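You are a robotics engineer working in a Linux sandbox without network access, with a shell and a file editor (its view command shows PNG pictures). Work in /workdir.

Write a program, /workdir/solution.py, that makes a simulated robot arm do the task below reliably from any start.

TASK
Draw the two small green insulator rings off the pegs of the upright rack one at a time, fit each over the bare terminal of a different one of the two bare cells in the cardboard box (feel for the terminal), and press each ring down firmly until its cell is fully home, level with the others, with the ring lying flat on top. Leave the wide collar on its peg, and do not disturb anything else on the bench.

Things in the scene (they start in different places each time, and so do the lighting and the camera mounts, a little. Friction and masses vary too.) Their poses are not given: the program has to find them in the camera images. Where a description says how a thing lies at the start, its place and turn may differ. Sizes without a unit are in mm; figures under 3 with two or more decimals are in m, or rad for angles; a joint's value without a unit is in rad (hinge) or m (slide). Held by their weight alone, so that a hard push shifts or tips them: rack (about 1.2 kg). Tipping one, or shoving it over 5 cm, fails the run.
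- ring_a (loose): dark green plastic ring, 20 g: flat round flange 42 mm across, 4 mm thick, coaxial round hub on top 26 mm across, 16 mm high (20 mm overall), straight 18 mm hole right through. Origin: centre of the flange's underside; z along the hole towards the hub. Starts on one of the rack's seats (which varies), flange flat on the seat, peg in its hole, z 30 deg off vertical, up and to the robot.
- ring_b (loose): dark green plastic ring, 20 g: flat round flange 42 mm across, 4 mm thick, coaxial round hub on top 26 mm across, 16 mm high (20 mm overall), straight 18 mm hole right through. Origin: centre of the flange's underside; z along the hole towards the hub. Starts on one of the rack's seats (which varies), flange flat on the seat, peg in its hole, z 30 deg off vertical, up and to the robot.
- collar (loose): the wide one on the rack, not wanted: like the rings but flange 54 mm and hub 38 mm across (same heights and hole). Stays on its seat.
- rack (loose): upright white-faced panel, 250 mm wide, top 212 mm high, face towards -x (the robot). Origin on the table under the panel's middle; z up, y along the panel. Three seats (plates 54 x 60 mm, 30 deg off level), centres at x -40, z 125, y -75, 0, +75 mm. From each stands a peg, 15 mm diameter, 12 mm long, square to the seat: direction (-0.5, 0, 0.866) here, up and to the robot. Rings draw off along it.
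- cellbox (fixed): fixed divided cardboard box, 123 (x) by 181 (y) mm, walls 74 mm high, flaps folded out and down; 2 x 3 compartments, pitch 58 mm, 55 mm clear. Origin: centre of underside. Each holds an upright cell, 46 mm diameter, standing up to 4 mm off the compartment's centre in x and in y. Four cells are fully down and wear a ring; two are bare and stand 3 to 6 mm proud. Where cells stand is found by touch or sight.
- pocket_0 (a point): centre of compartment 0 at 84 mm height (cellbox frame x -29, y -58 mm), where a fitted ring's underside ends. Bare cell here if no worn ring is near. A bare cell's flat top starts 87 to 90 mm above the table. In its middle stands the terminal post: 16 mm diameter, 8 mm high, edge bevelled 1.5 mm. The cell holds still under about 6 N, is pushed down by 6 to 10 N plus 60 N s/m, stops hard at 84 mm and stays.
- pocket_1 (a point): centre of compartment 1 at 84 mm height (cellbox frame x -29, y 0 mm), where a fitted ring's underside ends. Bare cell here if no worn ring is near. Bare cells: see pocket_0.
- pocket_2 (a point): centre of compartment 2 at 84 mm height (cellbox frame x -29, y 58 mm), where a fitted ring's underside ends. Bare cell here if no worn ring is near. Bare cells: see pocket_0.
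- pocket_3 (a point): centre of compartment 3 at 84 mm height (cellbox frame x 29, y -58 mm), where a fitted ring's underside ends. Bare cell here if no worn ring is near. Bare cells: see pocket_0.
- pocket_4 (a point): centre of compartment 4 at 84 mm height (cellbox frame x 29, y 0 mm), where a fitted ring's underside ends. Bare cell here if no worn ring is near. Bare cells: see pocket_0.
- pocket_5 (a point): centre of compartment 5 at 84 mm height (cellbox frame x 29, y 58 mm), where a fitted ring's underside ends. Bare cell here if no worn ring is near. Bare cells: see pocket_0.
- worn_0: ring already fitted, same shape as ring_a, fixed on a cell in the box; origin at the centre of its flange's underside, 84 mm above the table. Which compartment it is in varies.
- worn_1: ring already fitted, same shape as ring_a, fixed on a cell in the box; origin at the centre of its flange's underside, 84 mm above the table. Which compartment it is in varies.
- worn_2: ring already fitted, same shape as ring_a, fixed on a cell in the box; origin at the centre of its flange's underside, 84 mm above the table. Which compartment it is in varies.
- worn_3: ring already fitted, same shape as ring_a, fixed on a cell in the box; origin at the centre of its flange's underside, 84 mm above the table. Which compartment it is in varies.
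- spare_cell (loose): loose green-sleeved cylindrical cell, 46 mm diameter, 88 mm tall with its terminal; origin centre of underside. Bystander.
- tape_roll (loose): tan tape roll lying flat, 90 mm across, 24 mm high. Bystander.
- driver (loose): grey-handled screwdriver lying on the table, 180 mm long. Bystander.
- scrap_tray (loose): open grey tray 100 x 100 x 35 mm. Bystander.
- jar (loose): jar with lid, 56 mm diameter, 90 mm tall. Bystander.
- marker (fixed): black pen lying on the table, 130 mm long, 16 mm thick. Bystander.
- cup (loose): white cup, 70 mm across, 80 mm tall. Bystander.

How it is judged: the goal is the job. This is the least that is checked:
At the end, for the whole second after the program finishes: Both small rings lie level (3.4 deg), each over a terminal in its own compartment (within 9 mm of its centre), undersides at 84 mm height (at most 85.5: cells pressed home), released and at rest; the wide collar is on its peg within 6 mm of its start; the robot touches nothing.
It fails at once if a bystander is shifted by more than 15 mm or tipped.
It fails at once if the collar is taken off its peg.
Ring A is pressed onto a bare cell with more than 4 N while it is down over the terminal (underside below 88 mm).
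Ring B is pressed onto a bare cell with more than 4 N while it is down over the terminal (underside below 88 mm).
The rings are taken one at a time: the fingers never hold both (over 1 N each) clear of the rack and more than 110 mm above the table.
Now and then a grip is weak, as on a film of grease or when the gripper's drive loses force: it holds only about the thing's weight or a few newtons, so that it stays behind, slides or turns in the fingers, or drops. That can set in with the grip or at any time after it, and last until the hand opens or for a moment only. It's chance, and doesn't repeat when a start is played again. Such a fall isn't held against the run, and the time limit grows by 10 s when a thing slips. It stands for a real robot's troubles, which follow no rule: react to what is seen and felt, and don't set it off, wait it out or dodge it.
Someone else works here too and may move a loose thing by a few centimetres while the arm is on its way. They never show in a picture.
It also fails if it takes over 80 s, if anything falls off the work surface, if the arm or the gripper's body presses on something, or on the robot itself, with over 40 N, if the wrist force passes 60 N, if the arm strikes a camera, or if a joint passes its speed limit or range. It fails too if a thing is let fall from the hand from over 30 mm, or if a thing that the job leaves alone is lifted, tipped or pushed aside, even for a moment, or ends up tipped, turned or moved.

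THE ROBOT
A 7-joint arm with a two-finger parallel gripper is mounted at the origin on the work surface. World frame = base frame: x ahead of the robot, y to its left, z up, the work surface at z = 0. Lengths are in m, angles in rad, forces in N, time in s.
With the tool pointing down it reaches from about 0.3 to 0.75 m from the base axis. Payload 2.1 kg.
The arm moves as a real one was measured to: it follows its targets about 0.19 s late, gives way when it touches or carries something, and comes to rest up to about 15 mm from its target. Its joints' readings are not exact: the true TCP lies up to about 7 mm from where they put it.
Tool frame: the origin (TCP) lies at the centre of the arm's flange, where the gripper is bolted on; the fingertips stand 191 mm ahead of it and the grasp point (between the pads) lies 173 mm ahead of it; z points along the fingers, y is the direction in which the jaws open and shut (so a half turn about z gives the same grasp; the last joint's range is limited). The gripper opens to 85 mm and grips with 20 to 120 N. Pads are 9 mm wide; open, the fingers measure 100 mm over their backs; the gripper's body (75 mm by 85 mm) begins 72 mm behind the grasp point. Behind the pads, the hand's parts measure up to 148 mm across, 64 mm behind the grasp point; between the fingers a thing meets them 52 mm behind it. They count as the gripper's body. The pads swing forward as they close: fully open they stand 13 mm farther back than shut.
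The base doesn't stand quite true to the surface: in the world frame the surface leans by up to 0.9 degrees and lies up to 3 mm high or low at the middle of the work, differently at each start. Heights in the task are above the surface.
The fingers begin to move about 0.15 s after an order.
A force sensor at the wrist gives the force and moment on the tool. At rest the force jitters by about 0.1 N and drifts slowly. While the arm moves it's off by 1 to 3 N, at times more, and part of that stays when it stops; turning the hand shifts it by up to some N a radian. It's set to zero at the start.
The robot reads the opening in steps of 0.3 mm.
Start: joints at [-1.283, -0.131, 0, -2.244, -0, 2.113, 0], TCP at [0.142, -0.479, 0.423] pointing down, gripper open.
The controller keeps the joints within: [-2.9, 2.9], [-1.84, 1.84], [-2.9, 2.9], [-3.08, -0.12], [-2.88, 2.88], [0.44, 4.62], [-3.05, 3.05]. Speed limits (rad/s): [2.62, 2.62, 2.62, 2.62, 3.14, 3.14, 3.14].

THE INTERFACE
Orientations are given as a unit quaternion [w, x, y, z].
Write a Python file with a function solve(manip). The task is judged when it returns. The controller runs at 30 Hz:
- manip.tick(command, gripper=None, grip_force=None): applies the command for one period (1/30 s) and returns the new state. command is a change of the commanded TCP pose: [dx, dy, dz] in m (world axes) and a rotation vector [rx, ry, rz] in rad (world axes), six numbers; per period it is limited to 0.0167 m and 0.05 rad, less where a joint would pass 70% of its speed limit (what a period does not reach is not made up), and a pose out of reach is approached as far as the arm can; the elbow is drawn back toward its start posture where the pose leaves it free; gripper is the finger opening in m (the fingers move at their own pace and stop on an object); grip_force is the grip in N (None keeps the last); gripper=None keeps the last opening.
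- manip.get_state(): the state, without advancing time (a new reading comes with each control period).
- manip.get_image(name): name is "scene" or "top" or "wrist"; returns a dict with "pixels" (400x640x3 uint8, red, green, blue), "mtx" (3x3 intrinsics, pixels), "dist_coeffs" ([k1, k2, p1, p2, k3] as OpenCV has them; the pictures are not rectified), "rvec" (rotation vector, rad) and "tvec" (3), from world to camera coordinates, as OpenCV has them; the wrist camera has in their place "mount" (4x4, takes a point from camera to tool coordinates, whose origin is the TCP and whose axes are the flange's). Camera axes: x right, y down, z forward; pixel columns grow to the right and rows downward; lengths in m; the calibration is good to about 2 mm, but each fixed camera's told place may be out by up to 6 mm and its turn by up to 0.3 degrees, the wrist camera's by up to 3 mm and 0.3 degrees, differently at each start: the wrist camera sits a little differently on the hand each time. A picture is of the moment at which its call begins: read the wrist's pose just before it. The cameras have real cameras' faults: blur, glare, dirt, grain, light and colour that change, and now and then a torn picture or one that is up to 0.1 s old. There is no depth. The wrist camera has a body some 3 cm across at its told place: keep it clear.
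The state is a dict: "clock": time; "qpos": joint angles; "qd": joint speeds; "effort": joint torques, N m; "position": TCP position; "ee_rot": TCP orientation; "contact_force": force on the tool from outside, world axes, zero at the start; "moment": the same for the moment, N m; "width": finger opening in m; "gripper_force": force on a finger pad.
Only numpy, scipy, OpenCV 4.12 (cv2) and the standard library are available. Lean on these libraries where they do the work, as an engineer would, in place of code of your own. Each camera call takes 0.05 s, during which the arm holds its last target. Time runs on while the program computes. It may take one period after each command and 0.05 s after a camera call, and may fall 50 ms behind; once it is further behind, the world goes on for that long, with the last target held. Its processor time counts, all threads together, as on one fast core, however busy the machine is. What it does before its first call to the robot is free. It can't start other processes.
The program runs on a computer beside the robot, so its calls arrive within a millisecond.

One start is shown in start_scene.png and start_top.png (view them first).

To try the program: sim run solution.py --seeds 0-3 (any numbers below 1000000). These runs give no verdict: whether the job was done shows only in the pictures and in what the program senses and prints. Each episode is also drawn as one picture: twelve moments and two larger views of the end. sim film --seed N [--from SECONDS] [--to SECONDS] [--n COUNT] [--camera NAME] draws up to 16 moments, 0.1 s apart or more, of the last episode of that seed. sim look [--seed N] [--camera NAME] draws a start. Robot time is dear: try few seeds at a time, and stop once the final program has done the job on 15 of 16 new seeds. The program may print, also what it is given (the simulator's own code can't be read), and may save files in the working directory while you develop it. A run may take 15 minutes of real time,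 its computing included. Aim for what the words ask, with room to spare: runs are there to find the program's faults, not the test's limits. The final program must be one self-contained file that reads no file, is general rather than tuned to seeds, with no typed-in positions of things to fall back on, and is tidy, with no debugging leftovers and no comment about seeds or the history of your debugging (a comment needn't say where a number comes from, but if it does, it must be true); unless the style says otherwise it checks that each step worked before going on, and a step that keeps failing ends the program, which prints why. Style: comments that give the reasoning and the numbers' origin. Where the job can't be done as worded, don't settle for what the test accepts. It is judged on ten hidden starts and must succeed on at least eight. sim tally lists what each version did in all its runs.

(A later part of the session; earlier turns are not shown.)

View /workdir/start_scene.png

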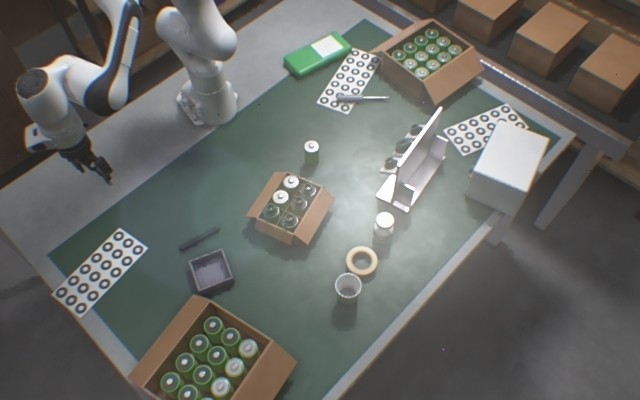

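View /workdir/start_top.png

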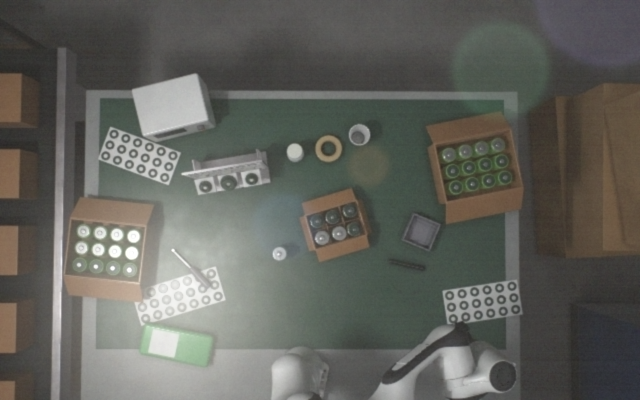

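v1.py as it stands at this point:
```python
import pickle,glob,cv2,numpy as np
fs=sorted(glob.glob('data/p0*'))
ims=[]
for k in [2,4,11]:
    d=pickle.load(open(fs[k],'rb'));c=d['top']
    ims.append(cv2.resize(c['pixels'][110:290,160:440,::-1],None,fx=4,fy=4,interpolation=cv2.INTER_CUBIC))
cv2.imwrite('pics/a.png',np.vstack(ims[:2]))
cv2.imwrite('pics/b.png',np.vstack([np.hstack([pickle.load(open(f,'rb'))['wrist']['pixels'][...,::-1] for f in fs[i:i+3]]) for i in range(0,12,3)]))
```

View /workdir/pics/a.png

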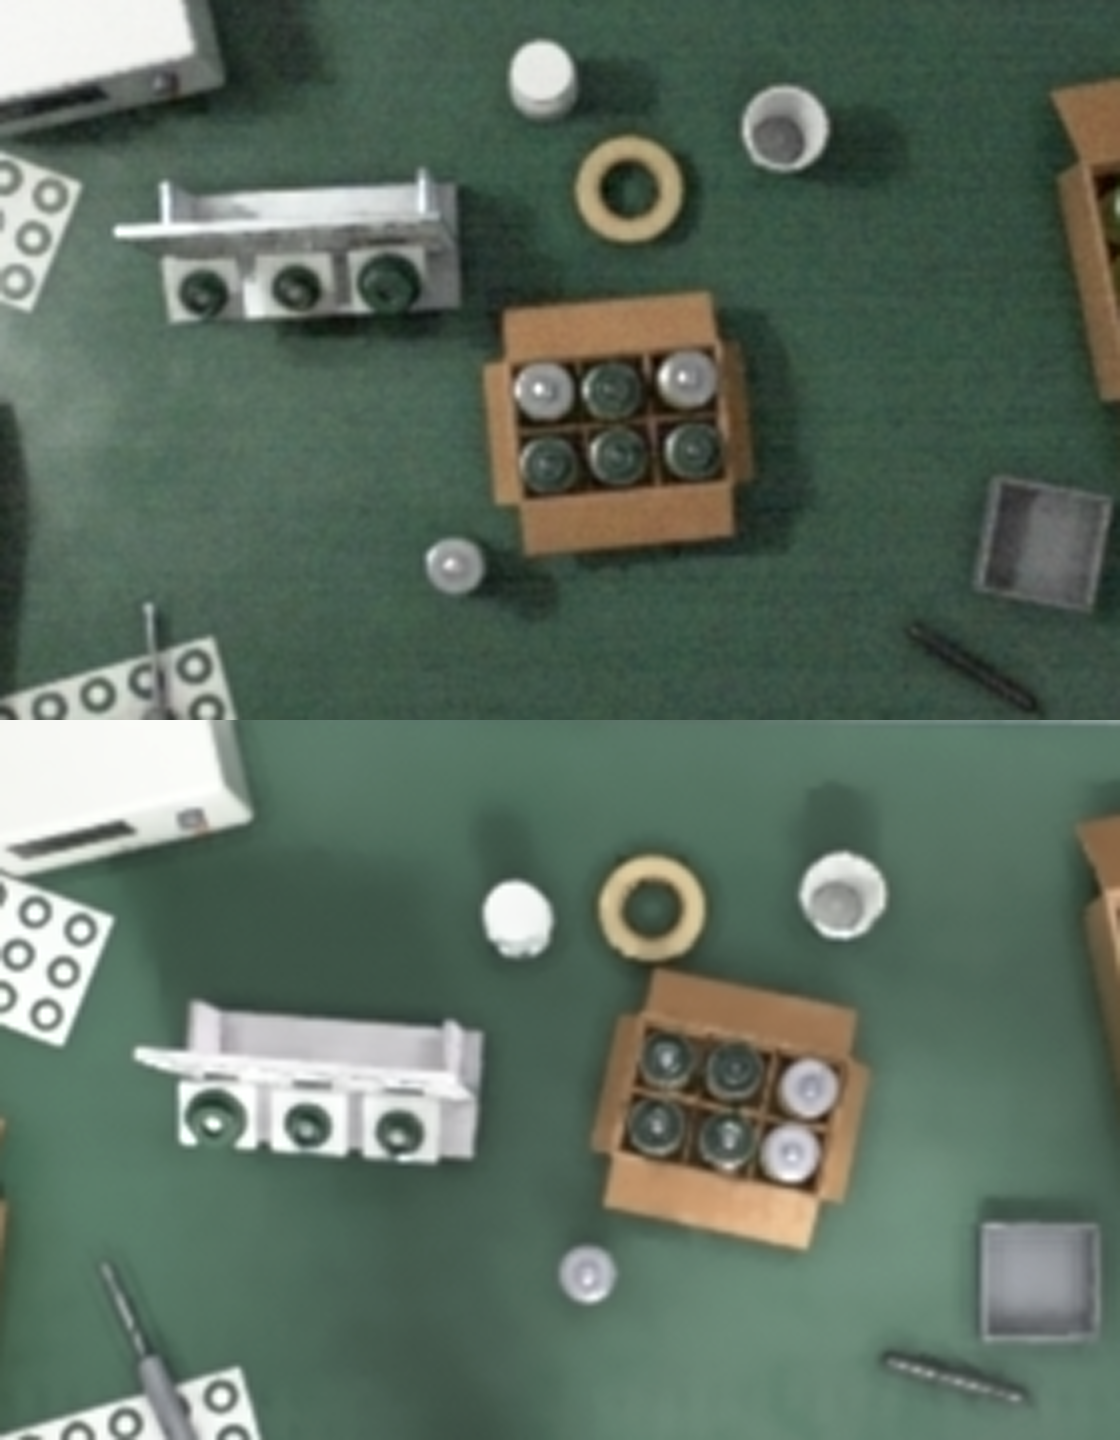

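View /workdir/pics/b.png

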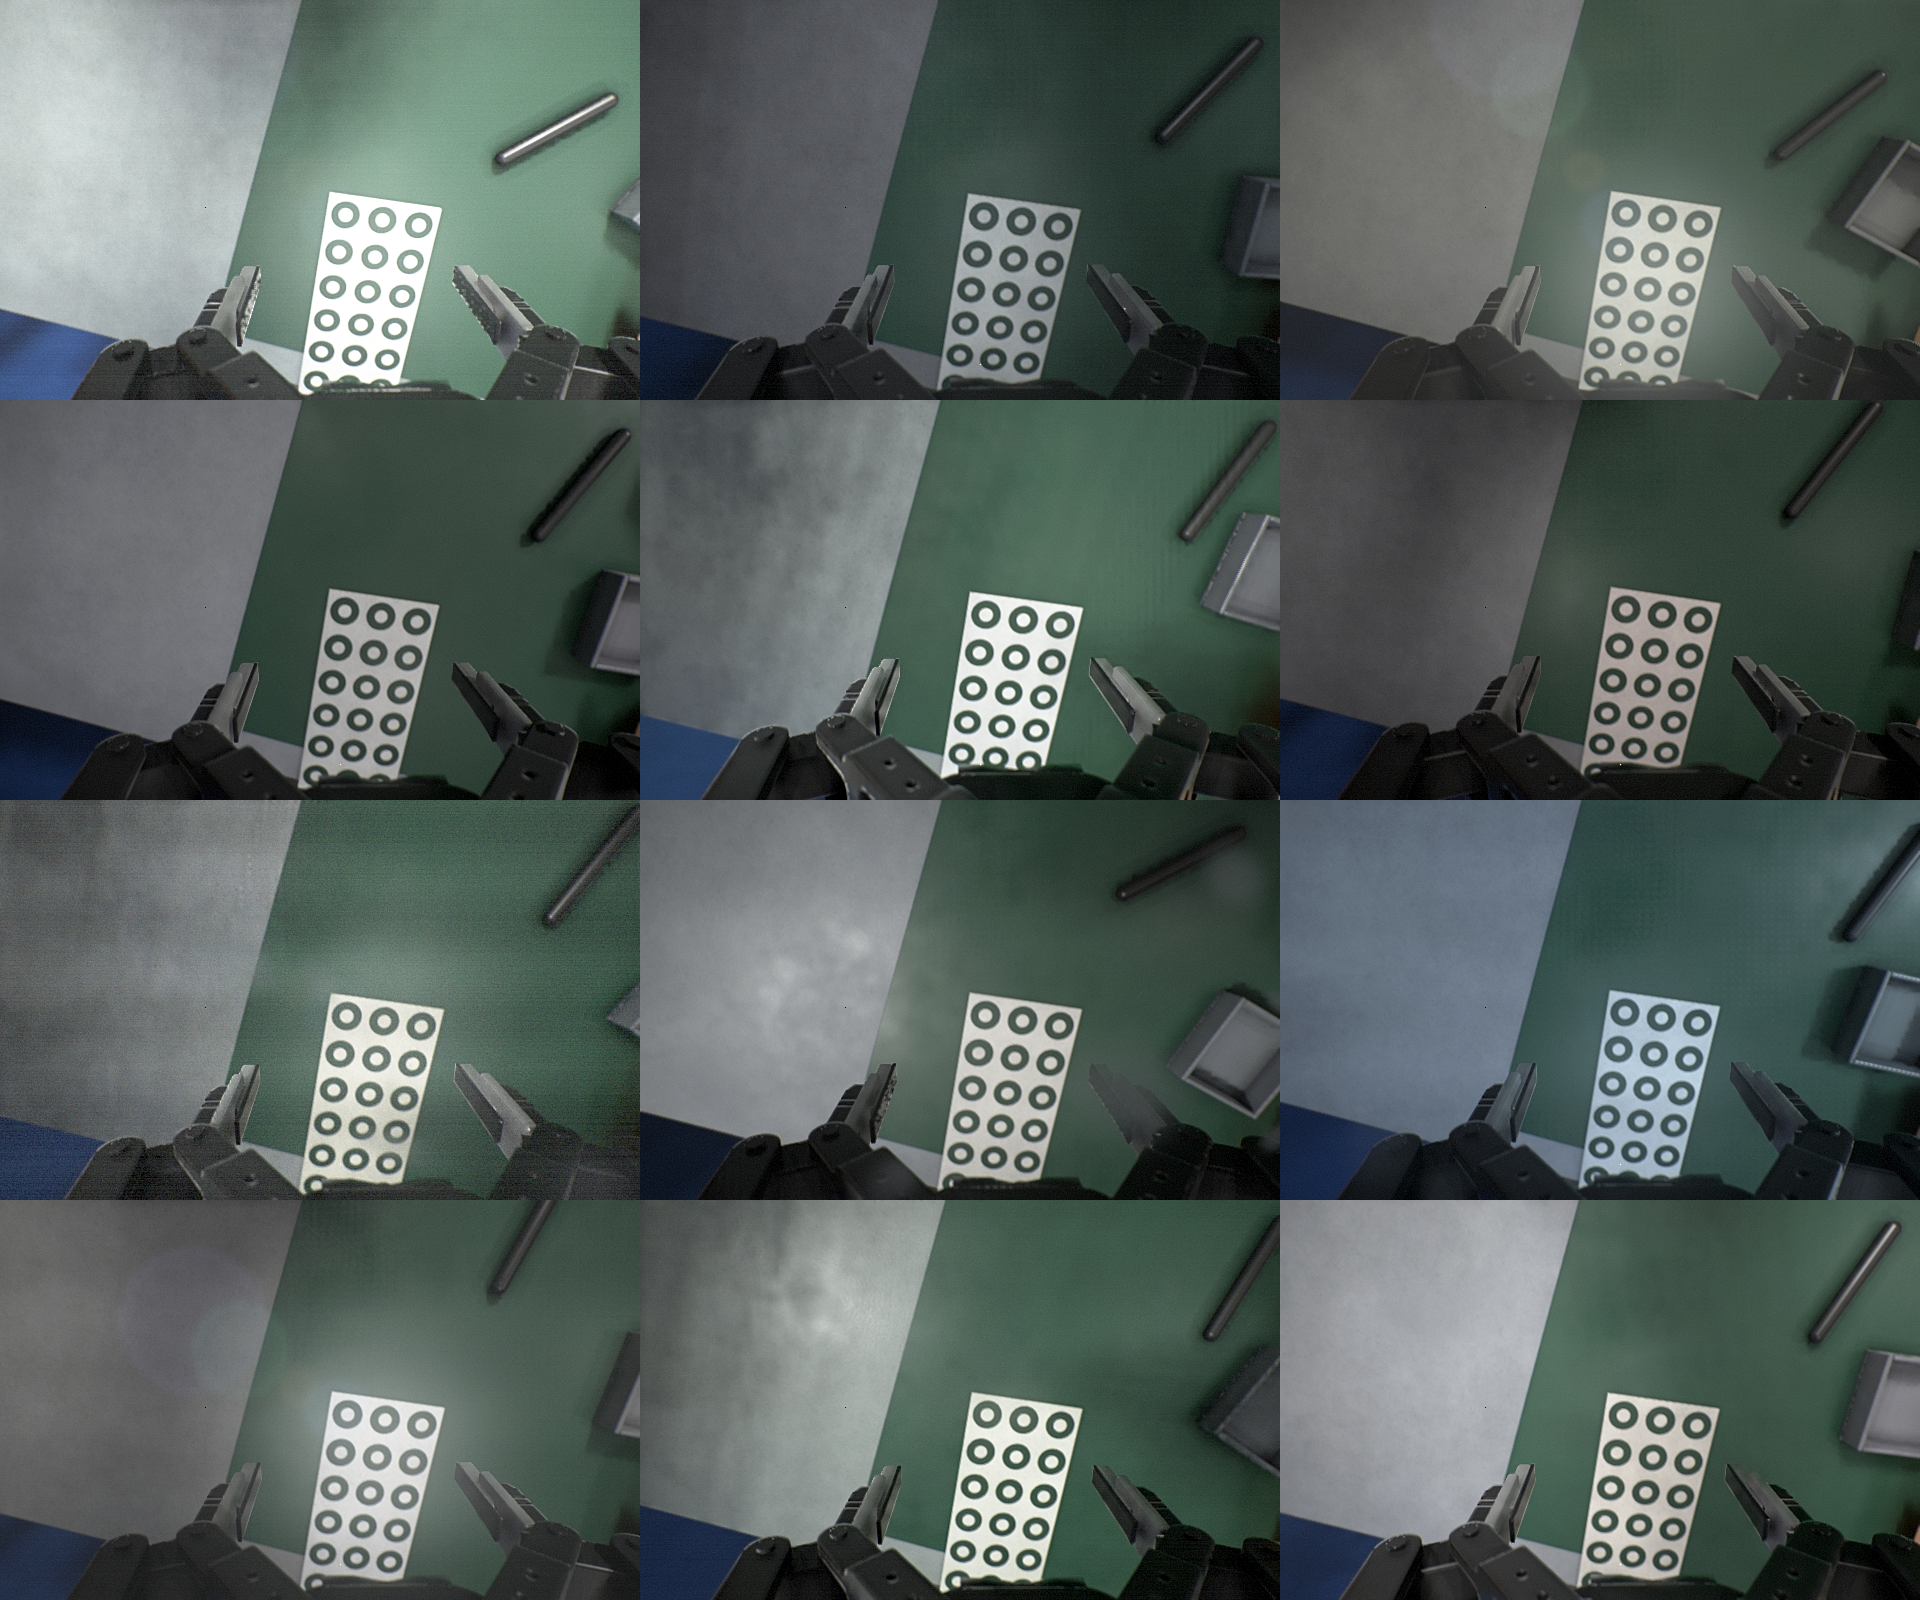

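```bash
cd /workdir; cat > coarse.py <<'E'
import cv2, numpy as np
from scipy.spatial.transform import Rotation as Rot
def rectify(c,z,xs,ys):
    X,Y=np.meshgrid(xs,ys,indexing='ij')
    P=np.stack([X,Y,X*0+z],-1)
    R=cv2.Rodrigues(c['rvec'])[0]
    Q=P@R.T+c['tvec']; K=c['mtx']
    u=(Q[...,0]/Q[...,2]*K[0,0]+K[0,2]).astype(np.float32); v=(Q[...,1]/Q[...,2]*K[1,1]+K[1,2]).astype(np.float32)
    return cv2.remap(c['pixels'].astype(np.float32),u,v,cv2.INTER_LINEAR)
def search(feat,xs,ys,draw,half,yaws):
    st=xs[1]-xs[0]; n=int(half/st); g=np.arange(-n,n+1)*st
    X,Y=np.meshgrid(g,g,indexing='ij'); best=[]
    for a in yaws:
        T=draw(np.cos(a)*X+np.sin(a)*Y,-np.sin(a)*X+np.cos(a)*Y)
        m=np.isfinite(T); T=np.where(m,T-T[m].mean(),0).astype(np.float32); T/=np.linalg.norm(T); m=m.astype(np.float32)
        s1=cv2.matchTemplate(feat,m,cv2.TM_CCORR); s2=cv2.matchTemplate(feat*feat,m,cv2.TM_CCORR)
        r=cv2.matchTemplate(feat,T,cv2.TM_CCORR)/np.sqrt(np.maximum(s2-s1*s1/m.sum(),0)+m.sum()*0.03**2)
        i,j=np.unravel_index(r.argmax(),r.shape)
        best.append((r[i,j],xs[i+n],ys[j+n],a))
    return best
def box_t(x,y):
    x,y=abs(x),abs(y)
    T=np.where((x<.125)&(y<.125),0.,np.nan)
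    T[(x<.105)&(y<.09)|(x<.06)&(y<.11)]=1
    T[(x<.058)&(y<.087)]=0.5
    T[(np.hypot(x-.029,np.minimum(y,abs(y-.058)))<.024)]=0
    return T
def rack_t(x,y):
    d=np.minimum(abs(y),abs(abs(y)-.075))
    T=np.where((abs(x)<.026)&(abs(y)<.105),1.,np.nan)
    T[np.hypot(x/.9,d)<.021]=0
    T[(x<-.04)&(x>-.06)&(abs(y)<.1)]=0
    T[(x>.035)&(x<.07)&(abs(y)<.09)]=1
    return T
def find(c):
    xs=np.arange(.2,.9,.004); ys=np.arange(-.6,.6,.004)
    im=np.log(rectify(c,.07,xs,ys)+8)
    b=search(im[...,0]-im[...,1],xs,ys,box_t,.16,np.radians(np.arange(-45,46,5)))
    im=np.log(rectify(c,.13,xs,ys)+8)
    r=search(np.ascontiguousarray(im[...,0]),xs,ys,rack_t,.12,np.radians(np.arange(-45,46,3)))
    return b,r
if __name__=='__main__':
    import pickle,glob,time
    for f in sorted(glob.glob('data/p0*')):
        c=pickle.load(open(f,'rb'))['top']; t=time.process_time()
        b,r=find(c); 
        out=[]
        for l in (b,r):
            B=max(l); o=[v[0] for v in l if np.hypot(v[1]-B[1],v[2]-B[2])>.04]
            out+=[np.round(B,3),round(float(max(o+[0])),2)]
        print(*out,round(time.process_time()-t,2))
E
python3 coarse.py
```

```text
[ 0.826  0.572 -0.14  -0.087] 0.0 [0.749 0.6   0.176 0.   ] 0.52 0.21
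[ 0.84   0.552 -0.228 -0.087] 0.0 [0.758 0.608 0.14  0.262] 0.63 0.08
[ 0.818  0.536 -0.052  0.087] 0.0 [0.735 0.644 0.212 0.105] 0.58 0.08
[ 0.805  0.528 -0.2    0.087] 0.0 [0.776 0.496 0.26  0.314] 0.68 0.08
[ 0.789  0.564 -0.124 -0.175] 0.0 [ 0.836  0.548  0.22  -0.105] 0.62 0.08
[ 0.83   0.56  -0.076  0.087] 0.0 [0.705 0.576 0.28  0.262] 0.52 0.08
[ 0.801  0.46  -0.1   -0.175] 0.0 [0.769 0.608 0.144 0.209] 0.57 0.08
[ 0.797  0.524 -0.26   0.087] 0.0 [0.801 0.512 0.168 0.157] 0.63 0.08
[ 0.783  0.636 -0.16   0.175] 0.0 [ 0.784  0.612  0.164 -0.157] 0.76 0.08
[ 0.761  0.624 -0.168  0.087] 0.0 [0.782 0.632 0.2   0.262] 0.53 0.08
[ 0.718  0.496 -0.232  0.   ] 0.0 [0.828 0.556 0.296 0.052] 0.74 0.08
[ 0.8    0.524 -0.168 -0.262] 0.0 [ 0.77   0.616  0.152 -0.105] 0.61 0.08
```

```bash
cd /workdir; cat coarse.py | sed '/^if __name__/,$d' > probe1.py; cat >> probe1.py <<'E'
import pickle,time
def rot(s): return Rot.from_quat(s['ee_rot'],scalar_first=True)
def down(yaw,tilt=0): return Rot.from_euler('z',yaw)*Rot.from_euler('y',-tilt)*Rot.from_euler('x',np.pi)
class A:
    def __init__(s,m):
        s.m=m; s.s=m.get_state(); s.p=s.s['position'].copy(); s.R=rot(s.s); s.log=[]; s.ims=[]
    def cmd(s,p,R,g=None):
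        s.s=s.m.tick(np.r_[p-s.p,(R*s.R.inv()).as_rotvec()],g); s.p=p.copy(); s.R=R
        s.log.append(dict(s.s,cp=p.copy(),cR=R.as_quat()))
    def move(s,p,R,T,g=None):
        p0,R0=s.p.copy(),s.R; d=(R*R0.inv()).as_rotvec(); n=int(T*30)
        for i in range(1,n+1):
            t=i/n; u=t*t*(3-2*t); s.cmd(p0+u*(p-p0),Rot.from_rotvec(u*d)*R0,g)
    def wait(s,T,g=None):
        for i in range(int(T*30)): s.cmd(s.p,s.R,g)
    def snap(s,tag):
        st=s.m.get_state(); s.ims.append((tag,st,s.m.get_image('wrist')))
def solve(m):
    a=A(m); top=m.get_image('top'); b,r=find(top); b=max(b); r=max(r); print(b,r)
    R=down(b[3]); B=np.array([b[1],b[2],.09])
    a.move(B-R.apply([0.0,0,.30]),R,2.2); a.wait(.7); a.snap('box')
    a.move(B-R.apply([0.0,0,.23]),R,.8); a.wait(.7); a.snap('box')
    a.move(B-R.apply([-0.05,0,.23]),R,.8,.026); a.wait(.7); a.snap('box')
    p=a.p.copy()
    for ax in range(3):
        e=np.eye(3)[ax]
        for i in range(30): a.cmd(a.p+e*.0004,R)
        a.wait(.3)
        for i in range(30): a.cmd(a.p-e*.0004,R)
        a.wait(.3)
    a.snap('box')
    R=down(r[3],np.radians(30)); Q=np.array([r[1],r[2],.128])
    a.move(a.p+[0,0,.1],a.R,.7)
    a.move(Q-R.apply([0,0,.32]),R,1.8,.05); a.wait(.7); a.snap('rack')
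    a.move(Q-R.apply([0,0,.25]),R,.8); a.wait(.7); a.snap('rack')
    a.move(Q-R.apply([0,0.075,.25]),R,.8); a.wait(.7); a.snap('rack')
    pickle.dump(dict(log=a.log,ims=a.ims,b=b,r=r),open(f'data/p1_{time.time_ns()}.pkl','wb'))
E
sim run probe1.py --seeds 2-3; cat > v2.py <<'E'
import pickle,glob,cv2,numpy as np
np.set_printoptions(precision=2,suppress=True,linewidth=200)
from scipy.spatial.transform import Rotation as Rot
fs=sorted(glob.glob('data/p1*'))
rows=[]
for f in fs:
    d=pickle.load(open(f,'rb')); I=[i[2]['pixels'][...,::-1] for i in d['ims']]
    rows+=[np.hstack(I[:3]),np.hstack(I[4:])]
cv2.imwrite('pics/a.png',np.vstack(rows))
for l in d['log'][::5]:
    print('%.2f'%l['clock'],l['cp']*1e3,(l['position']-l['cp'])*1e3,np.degrees((Rot.from_quat(l['ee_rot'],scalar_first=True)*Rot.from_quat(l['cR']).inv()).as_rotvec()),l['contact_force'],'%.1f'%(l['width']*1e3))
print(l['qpos'])
E
python3 v2.py
```

View /workdir/pics/a.png

```text
seed 2: ran (21.6 s)
  peaks (forces smoothed over 0.04 s; joint_speed as a share of its limit): {'wrist_N': 1.5, 'joint_speed': 0.22}
  printed:
    (np.float32(0.8157889), np.float64(0.5360000000000003), np.float64(-0.04799999999999949), np.float64(0.08726646259971647)) (np.float32(0.737223), np.float64(0.6440000000000003), np.float64(0.21200000000000074), np.float64(0.10471975511965978))
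seed 3: ran (21.6 s)
  peaks (forces smoothed over 0.04 s; joint_speed as a share of its limit): {'wrist_N': 1.51, 'joint_speed': 0.35}
  printed:
    (np.float32(0.8061419), np.float64(0.5240000000000002), np.float64(-0.19999999999999962), np.float64(0.08726646259971647)) (np.float32(0.77717954), np.float64(0.4960000000000003), np.float64(0.2600000000000008), np.float64(0.3141592653589793))
seed 2 drawn, picture: /workdir/pics/film_14_2.png
seed 3 drawn, picture: /workdir/pics/film_14_3.png
2 run
0.08 [ 142.64 -479.28  423.39] [-0.26 -0.19  0.02] [-0.    0.   -0.05] [ 0.01 -0.12  0.03] 85.3
0.25 [ 151.27 -472.96  422.64] [-8.39 -6.36  0.78] [-0.    0.01 -1.77] [-0.73  0.09 -0.19] 85.3
0.42 [ 170.65 -458.77  420.94] [-20.1  -18.07   2.23] [-0.    0.08 -4.6 ] [-1.01  0.38 -0.74] 85.3
0.58 [ 198.79 -438.16  418.48] [-27.76 -29.47   1.63] [ 0.28  0.38 -6.79] [-1.19  1.1   0.47] 85.3
0.75 [ 233.7  -412.59  415.42] [-32.44 -36.46   0.94] [ 0.58  0.88 -8.38] [-0.41 -0.52  0.46] 85.3
0.92 [ 273.39 -383.53  411.94] [-35.79 -39.35   1.94] [ 0.61  1.27 -9.5 ] [-0.53  1.43 -0.85] 85.3
1.08 [ 315.86 -352.42  408.22] [-38.1  -39.56   3.18] [  0.4    1.31 -10.22] [ 0.75 -1.5  -2.79] 85.3
1.25 [ 359.14 -320.73  404.44] [-39.92 -37.31   4.4 ] [  0.09   1.24 -10.51] [-0.56 -0.91  0.83] 85.3
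1.42 [ 401.22 -289.92  400.75] [-42.82 -31.48   6.49] [ -0.47   1.02 -10.35] [ 1.13 -0.5   0.46] 85.3
1.58 [ 440.11 -261.44  397.35] [-44.81 -24.55   6.16] [-0.75  0.76 -9.8 ] [-1.62 -0.95  1.  ] 85.3
1.75 [ 473.82 -236.74  394.39] [-42.41 -19.15   6.27] [-0.45  0.38 -8.89] [ 0.9  -0.93  1.09] 85.3
1.92 [ 500.37 -217.3   392.07] [-36.09 -13.95   5.97] [ 0.11  0.03 -7.53] [ 0.83 -1.02 -1.77] 85.3
2.08 [ 517.76 -204.57  390.55] [-26.35  -7.99   4.48] [ 0.29 -0.14 -5.56] [-1.15  0.68  0.7 ] 85.3
2.25 [ 524. -200.  390.] [-13.23  -0.39   2.02] [ 0.4  -0.27 -3.06] [0.83 0.53 0.4 ] 85.3
2.42 [ 524. -200.  390.] [-3.42  4.76 -0.18] [ 0.54 -0.34 -1.37] [-0.11 -0.14  0.73] 85.3
2.58 [ 524. -200.  390.] [-1.78  3.47 -0.83] [ 0.57 -0.35 -1.02] [-0.16 -0.24 -0.7 ] 85.3
2.75 [ 524. -200.  390.] [-2.06  1.84 -0.61] [ 0.49 -0.36 -0.97] [-0.41 -0.18 -0.25] 85.3
2.92 [ 524. -200.  390.] [-1.95  1.8  -0.61] [ 0.42 -0.34 -0.92] [-0.4  -0.11 -0.38] 85.3
3.13 [ 524.   -200.    384.81] [-1.76  2.16  4.45] [ 0.36 -0.31 -0.88] [-0.4  -0.11 -0.29] 85.3
3.30 [ 524.   -200.    367.85] [-1.55  2.08 19.24] [ 0.43 -0.1  -0.88] [-0.27 -0.2   0.2 ] 85.3
3.47 [ 524.   -200.    346.33] [ 0.2   1.27 29.47] [ 0.65 -0.01 -0.87] [-0.65 -0.09  0.51] 85.3
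3.63 [ 524.   -200.    327.85] [ 1.16  0.46 25.97] [ 0.8   0.02 -0.76] [ 0.29 -0.45 -0.28] 85.3
3.80 [ 524. -200.  320.] [ 1.39  0.07 11.88] [ 0.97  0.22 -0.63] [ 0.2   0.96 -1.  ] 85.3
3.97 [ 524. -200.  320.] [ 1.91 -0.12  0.35] [ 1.11  0.45 -0.59] [-0.25 -0.2  -0.31] 85.3
4.13 [ 524. -200.  320.] [ 2.18 -0.03 -0.78] [ 1.03  0.48 -0.57] [-0.32 -0.06 -0.23] 85.3
4.30 [ 524. -200.  320.] [ 2.31  0.14 -0.88] [ 0.93  0.5  -0.55] [-0.28 -0.01  0.07] 85.3
4.47 [ 524. -200.  320.] [ 2.34  0.14 -1.  ] [ 0.85  0.53 -0.55] [-0.47  0.01 -0.01] 85.3
4.68 [ 527.69 -199.68  320.  ] [-1.32 -0.17 -1.13] [ 0.75  0.57 -0.54] [-0.44 -0.05 -0.02] 85.3
4.85 [ 539.76 -198.62  320.  ] [-12.62  -0.31  -0.75] [ 0.66  0.51 -0.43] [-0.94  0.42 -1.23] 64.5
5.02 [ 555.07 -197.28  320.  ] [-21.37   0.57   2.13] [ 0.47 -0.    0.01] [-0.07 -0.01 -0.78] 39.5
5.18 [ 568.22 -196.13  320.  ] [-21.3    1.4    3.75] [ 0.36 -0.74  0.46] [-0.81 -0.75  0.17] 26.1
5.35 [ 573.81 -195.64  320.  ] [-12.9    2.1    2.53] [ 0.34 -1.31  0.58] [0.59 0.08 0.32] 26.1
5.52 [ 573.81 -195.64  320.  ] [-4.36  2.09  0.09] [ 0.38 -1.42  0.61] [-0.19  0.01 -0.57] 26.1
5.68 [ 573.81 -195.64  320.  ] [-2.2   1.08 -1.19] [ 0.34 -1.35  0.58] [-0.36 -0.05 -0.08] 26.1
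5.85 [ 573.81 -195.64  320.  ] [-2.05  0.48 -1.  ] [ 0.24 -1.31  0.54] [-0.28 -0.11 -0.22] 26.1
6.02 [ 573.81 -195.64  320.  ] [-1.93  0.46 -0.9 ] [ 0.15 -1.28  0.54] [-0.32 -0.04 -0.38] 26.1
6.23 [ 575.41 -195.64  320.  ] [-3.45  0.6  -0.93] [ 0.06 -1.25  0.56] [-0.55 -0.   -0.23] 26.1
6.40 [ 577.41 -195.64  320.  ] [-4.8   0.7  -0.38] [-0.01 -1.24  0.59] [-0.15  0.35 -0.51] 26.1
6.57 [ 579.41 -195.64  320.  ] [-5.21  0.81  0.11] [-0.07 -1.24  0.65] [-0.45  0.19  0.02] 26.1
6.73 [ 581.41 -195.64  320.  ] [-5.27  0.83  0.11] [-0.12 -1.23  0.71] [-0.22  0.19 -0.08] 26.1
6.90 [ 583.41 -195.64  320.  ] [-5.27  0.76 -0.02] [-0.16 -1.21  0.76] [-0.39 -0.05 -0.56] 26.1
7.07 [ 585.41 -195.64  320.  ] [-5.27  0.69 -0.07] [-0.2  -1.19  0.8 ] [-0.36 -0.35 -0.02] 26.1
7.23 [ 585.81 -195.64  320.  ] [-3.72  0.67 -0.06] [-0.24 -1.18  0.82] [ 0.01 -0.27 -0.32] 26.1
7.40 [ 585.81 -195.64  320.  ] [-2.67  0.57 -0.26] [-0.29 -1.16  0.84] [-0.5  -0.15 -0.46] 26.1
7.57 [ 583.81 -195.64  320.  ] [-0.55  0.41 -0.42] [-0.34 -1.13  0.83] [-0.39 -0.16 -0.44] 26.1
7.73 [ 581.81 -195.64  320.  ] [ 1.28 -0.04 -0.47] [-0.39 -1.09  0.78] [-0.32 -0.27 -0.1 ] 26.1
7.90 [ 579.81 -195.64  320.  ] [ 3.05 -0.65 -0.52] [-0.43 -1.06  0.72] [-0.62 -0.2   0.04] 26.1
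8.07 [ 577.81 -195.64  320.  ] [ 4.82 -1.23 -0.58] [-0.48 -1.03  0.67] [-0.24 -0.08 -0.21] 26.1
8.23 [ 575.81 -195.64  320.  ] [ 6.56 -1.75 -0.71] [-0.51 -0.99  0.62] [-0.51 -0.01 -0.19] 26.1
8.40 [ 573.81 -195.64  320.  ] [ 7.85 -2.12 -1.58] [-0.52 -0.87  0.57] [-0.51 -0.66  0.06] 26.1
8.57 [ 573.81 -195.64  320.  ] [ 6.95 -2.38 -2.75] [-0.5  -0.71  0.52] [-0.17 -0.06 -0.51] 26.1
8.73 [ 573.81 -195.24  320.  ] [ 6.67 -2.85 -3.12] [-0.52 -0.65  0.5 ] [-0.37  0.01 -0.44] 26.1
8.90 [ 573.81 -193.24  320.  ] [ 6.78 -4.5  -3.15] [-0.54 -0.64  0.54] [-0.27 -0.25 -0.49] 26.1
9.07 [ 573.81 -191.24  320.  ] [ 7.12 -4.94 -3.42] [-0.54 -0.6   0.69] [-0.09  0.27 -0.27] 26.1
9.23 [ 573.81 -189.24  320.  ] [ 7.5  -4.93 -3.85] [-0.53 -0.55  0.88] [-0.39  0.03 -0.35] 26.1
9.40 [ 573.81 -187.24  320.  ] [ 7.83 -5.07 -4.26] [-0.53 -0.5   0.99] [-0.61 -0.23 -0.13] 26.1
9.57 [ 573.81 -185.24  320.  ] [ 8.08 -5.19 -4.56] [-0.52 -0.45  1.02] [-0.21 -0.56  0.24] 26.1
9.73 [ 573.81 -183.64  320.  ] [ 8.17 -4.8  -4.57] [-0.52 -0.41  1.03] [-0.24 -0.43 -0.06] 26.1
9.90 [ 573.81 -183.64  320.  ] [ 8.16 -3.08 -4.47] [-0.52 -0.39  1.04] [-0.32 -0.21  0.03] 26.1
10.07 [ 573.81 -184.44  320.  ] [ 8.03 -1.97 -4.35] [-0.55 -0.38  1.04] [-0.3   0.09 -0.21] 26.1
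10.23 [ 573.81 -186.44  320.  ] [ 7.76 -0.75 -4.34] [-0.58 -0.37  0.97] [-0.28 -0.56 -0.2 ] 26.1
10.40 [ 573.81 -188.44  320.  ] [ 7.23 -0.4  -4.35] [-0.63 -0.35  0.81] [-0.46  0.11 -0.56] 26.1
10.57 [ 573.81 -190.44  320.  ] [ 6.69 -0.05 -4.37] [-0.68 -0.33  0.64] [-0.42  0.16 -0.32] 26.1
10.73 [ 573.81 -192.44  320.  ] [ 6.19  0.45 -4.38] [-0.73 -0.31  0.5 ] [ 0.   0.  -0.6] 26.1
10.90 [ 573.81 -194.44  320.  ] [ 5.7   0.98 -4.39] [-0.77 -0.3   0.35] [-0.54 -0.22 -0.29] 26.1
11.07 [ 573.81 -195.64  320.  ] [ 5.21  0.71 -4.41] [-0.81 -0.28  0.21] [-0.3   0.12 -0.45] 26.1
11.23 [ 573.81 -195.64  320.  ] [ 4.86 -0.31 -4.41] [-0.85 -0.27  0.11] [-0.46 -0.15 -0.04] 26.1
11.40 [ 573.81 -195.64  321.2 ] [ 4.83 -0.42 -5.61] [-0.85 -0.27  0.1 ] [-0.33 -0.05 -0.37] 26.1
11.57 [ 573.81 -195.64  323.2 ] [ 4.83 -0.42 -7.44] [-0.85 -0.28  0.1 ] [-0.59  0.11 -0.29] 26.1
11.73 [ 573.81 -195.64  325.2 ] [ 4.86 -0.44 -8.18] [-0.89 -0.39  0.1 ] [-0.3   0.13 -0.63] 26.1
11.90 [ 573.81 -195.64  327.2 ] [ 4.9  -0.49 -8.17] [-0.96 -0.57  0.09] [-0.07 -0.04 -0.1 ] 26.1
12.07 [ 573.81 -195.64  329.2 ] [ 4.77 -0.53 -8.2 ] [-0.99 -0.68  0.08] [-0.46 -0.22 -0.46] 26.1
12.23 [ 573.81 -195.64  331.2 ] [ 4.45 -0.48 -8.32] [-1.   -0.69  0.06] [-0.52 -0.31 -0.09] 26.1
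12.40 [ 573.81 -195.64  332.  ] [ 4.11 -0.41 -7.23] [-1.   -0.69  0.05] [-0.27 -0.06  0.05] 26.1
12.57 [ 573.81 -195.64  332.  ] [ 3.92 -0.38 -5.93] [-1.01 -0.71  0.04] [-0.34 -0.08 -0.21] 26.1
12.73 [ 573.81 -195.64  330.4 ] [ 3.88 -0.41 -4.17] [-1.01 -0.72  0.04] [-0.36  0.   -0.4 ] 26.1
12.90 [ 573.81 -195.64  328.4 ] [ 3.87 -0.46 -2.18] [-1.01 -0.72  0.03] [-0.33  0.05 -0.44] 26.1
13.07 [ 573.81 -195.64  326.4 ] [ 3.86 -0.48 -0.18] [-1.01 -0.72  0.03] [-0.44  0.1  -0.45] 26.1
13.23 [ 573.81 -195.64  324.4 ] [ 3.85 -0.51  1.82] [-1.   -0.72  0.02] [-0.42 -0.05 -0.45] 26.1
13.40 [ 573.81 -195.64  322.4 ] [ 3.58 -0.44  3.37] [-0.98 -0.66  0.02] [-0.48 -0.18 -0.11] 26.1
13.57 [ 573.81 -195.64  320.4 ] [ 3.11 -0.3   3.98] [-0.93 -0.52  0.01] [-0.77 -0.09 -0.84] 26.1
13.73 [ 573.81 -195.64  320.  ] [ 2.87 -0.24  2.52] [-0.87 -0.34  0.01] [-0.37 -0.38 -0.31] 26.1
13.90 [ 573.81 -195.64  320.  ] [ 2.84 -0.26  1.5 ] [-0.84 -0.25  0.01] [-0.39 -0.14 -0.29] 26.1
14.12 [ 573.81 -195.64  334.31] [  2.83  -0.29 -12.86] [-0.83 -0.24  0.  ] [-0.4   0.07 -0.19] 26.1
14.28 [ 573.81 -195.64  366.43] [  3.37  -0.57 -40.66] [-0.87 -0.32 -0.01] [-0.01  0.43 -1.6 ] 26.1
14.45 [ 573.81 -195.64  400.17] [  4.85  -1.33 -49.32] [-0.89 -0.13 -0.07] [-0.41  0.84 -1.29] 26.1
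14.62 [ 573.81 -195.64  419.34] [  4.91  -1.58 -29.87] [-1.03 -0.33 -0.17] [ 0.04 -1.2   0.59] 26.1
14.78 [ 570.21 -189.29  419.77] [ 6.73 -7.17 -2.91] [-1.28 -0.35 -0.44] [-0.37 -0.49  1.13] 26.1
14.95 [ 556.77 -165.55  418.9 ] [ 19.32 -26.68   2.34] [-1.41  1.09 -1.04] [-0.17 -0.66  0.41] 47.0
15.12 [ 535.45 -127.89  417.52] [ 35.73 -46.19  -1.37] [-1.1   3.55 -1.26] [ 1.15 -0.67  0.69] 50.0
15.28 [508.43 -80.17 415.77] [ 50.13 -57.74  -2.98] [-1.01  4.66 -0.88] [-1.63 -1.36 -0.48] 50.0
15.45 [477.91 -26.25 413.8 ] [ 58.58 -61.32  -1.5 ] [-1.    5.26 -0.73] [-1.64 -0.07  1.02] 50.0
15.62 [446.07  29.98 411.74] [ 60.77 -59.18   0.32] [-1.04  5.53 -0.6 ] [ 1.37  0.97 -0.71] 50.0
15.78 [415.1   84.67 409.74] [ 57.55 -53.45   0.99] [-1.11  5.5  -0.43] [ 0.26 -0.07 -1.54] 50.0
15.95 [387.21 133.94 407.93] [ 50.06 -45.34   0.87] [-1.2   5.1  -0.23] [ 0.44  0.34 -0.56] 50.0
16.12 [364.57 173.93 406.47] [ 39.61 -35.23   0.56] [-1.22  4.32  0.03] [-2.36  1.09 -2.42] 50.0
16.28 [349.38 200.75 405.49] [ 27.5  -22.6    0.17] [-1.02  3.25  0.33] [-0.23 -0.21  0.8 ] 50.0
16.45 [343.83 210.56 405.13] [14.5  -6.54 -0.42] [-0.42  2.06  0.67] [-1.19  1.13 -0.55] 50.0
16.62 [343.83 210.56 405.13] [ 6.85  2.97 -0.74] [0.05 1.39 0.77] [-0.89  0.57 -0.08] 50.0
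16.78 [343.83 210.56 405.13] [ 6.53  2.96 -0.78] [-0.05  1.2   0.57] [-0.29 -0.06 -0.49] 50.0
16.95 [343.83 210.56 405.13] [ 6.89  1.87 -0.32] [-0.15  1.11  0.44] [-0.6   0.17 -0.07] 50.0
17.12 [343.83 210.56 405.13] [6.68 1.57 0.1 ] [-0.2   1.06  0.39] [-0.22 -0.   -0.23] 50.0
17.33 [346.3  211.36 400.64] [3.71 0.72 4.89] [-0.22  1.    0.37] [-0.27 -0.07 -0.3 ] 50.0
17.50 [354.36 213.98 385.95] [-4.41 -2.13 18.04] [-0.3   0.54  0.3 ] [-0.63 -0.45 -0.18] 50.0
17.67 [364.6  217.3  367.31] [-12.13  -3.59  26.62] [-0.23  0.03  0.38] [-0.29 -0.89  0.19] 50.0
17.83 [373.39 220.16 351.3 ] [-13.65  -5.26  24.28] [-0.29 -0.12  0.36] [-1.02  1.46 -0.23] 50.0
18.00 [377.12 221.37 344.51] [-10.01  -5.69  10.81] [-0.52  0.1   0.28] [ 0.38 -0.31 -0.31] 50.0
18.17 [377.12 221.37 344.51] [-3.73 -4.06 -0.31] [-0.44  0.59  0.25] [ 0.28 -1.35 -0.78] 50.0
18.33 [377.12 221.37 344.51] [-0.89 -2.18 -1.8 ] [-0.35  0.73  0.28] [-0.23  0.6   0.11] 50.0
18.50 [377.12 221.37 344.51] [-0.64 -0.93 -0.94] [-0.35  0.57  0.3 ] [-0.02 -0.19 -0.16] 50.0
18.67 [377.12 221.37 344.51] [-0.63 -0.89 -0.88] [-0.44  0.5   0.26] [-0.54  0.14 -0.28] 50.0
18.88 [375.4  226.66 344.51] [ 1.78 -7.49 -0.76] [-0.55  0.41  0.14] [-0.21 -0.11 -0.47] 50.0
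19.05 [369.78 243.94 344.51] [  6.16 -21.44  -0.41] [-0.53  0.26  0.09] [ 0.04 -0.75 -0.23] 50.0
19.22 [362.66 265.87 344.51] [  6.67 -26.73  -0.13] [-0.15  0.02  0.38] [-0.05 -1.21 -0.49] 50.0
19.38 [356.54 284.7  344.51] [  3.28 -22.19  -0.03] [ 0.43 -0.33  0.79] [-0.01 -1.35 -0.27] 50.0
19.55 [353.94 292.7  344.51] [ -1.37 -11.01  -0.22] [ 0.7  -0.39  0.95] [ 1.03  0.79 -0.43] 50.0
19.72 [353.94 292.7  344.51] [-3.51 -2.02  0.06] [ 0.8  -0.35  0.89] [-0.56  0.64 -0.21] 50.0
19.88 [353.94 292.7  344.51] [-2.71 -0.93 -0.35] [ 0.82 -0.32  0.81] [-0.37  0.18 -0.21] 50.0
20.05 [353.94 292.7  344.51] [-1.5  -1.92 -0.85] [ 0.74 -0.35  0.7 ] [-0.69  0.19 -0.18] 50.0
20.22 [353.94 292.7  344.51] [-0.23 -3.21 -0.95] [ 0.7  -0.4   0.61] [-0.43 -0.08 -0.4 ] 50.0
[ 0.03 -0.18  0.61 -2.64 -0.38  3.    0.69]
```

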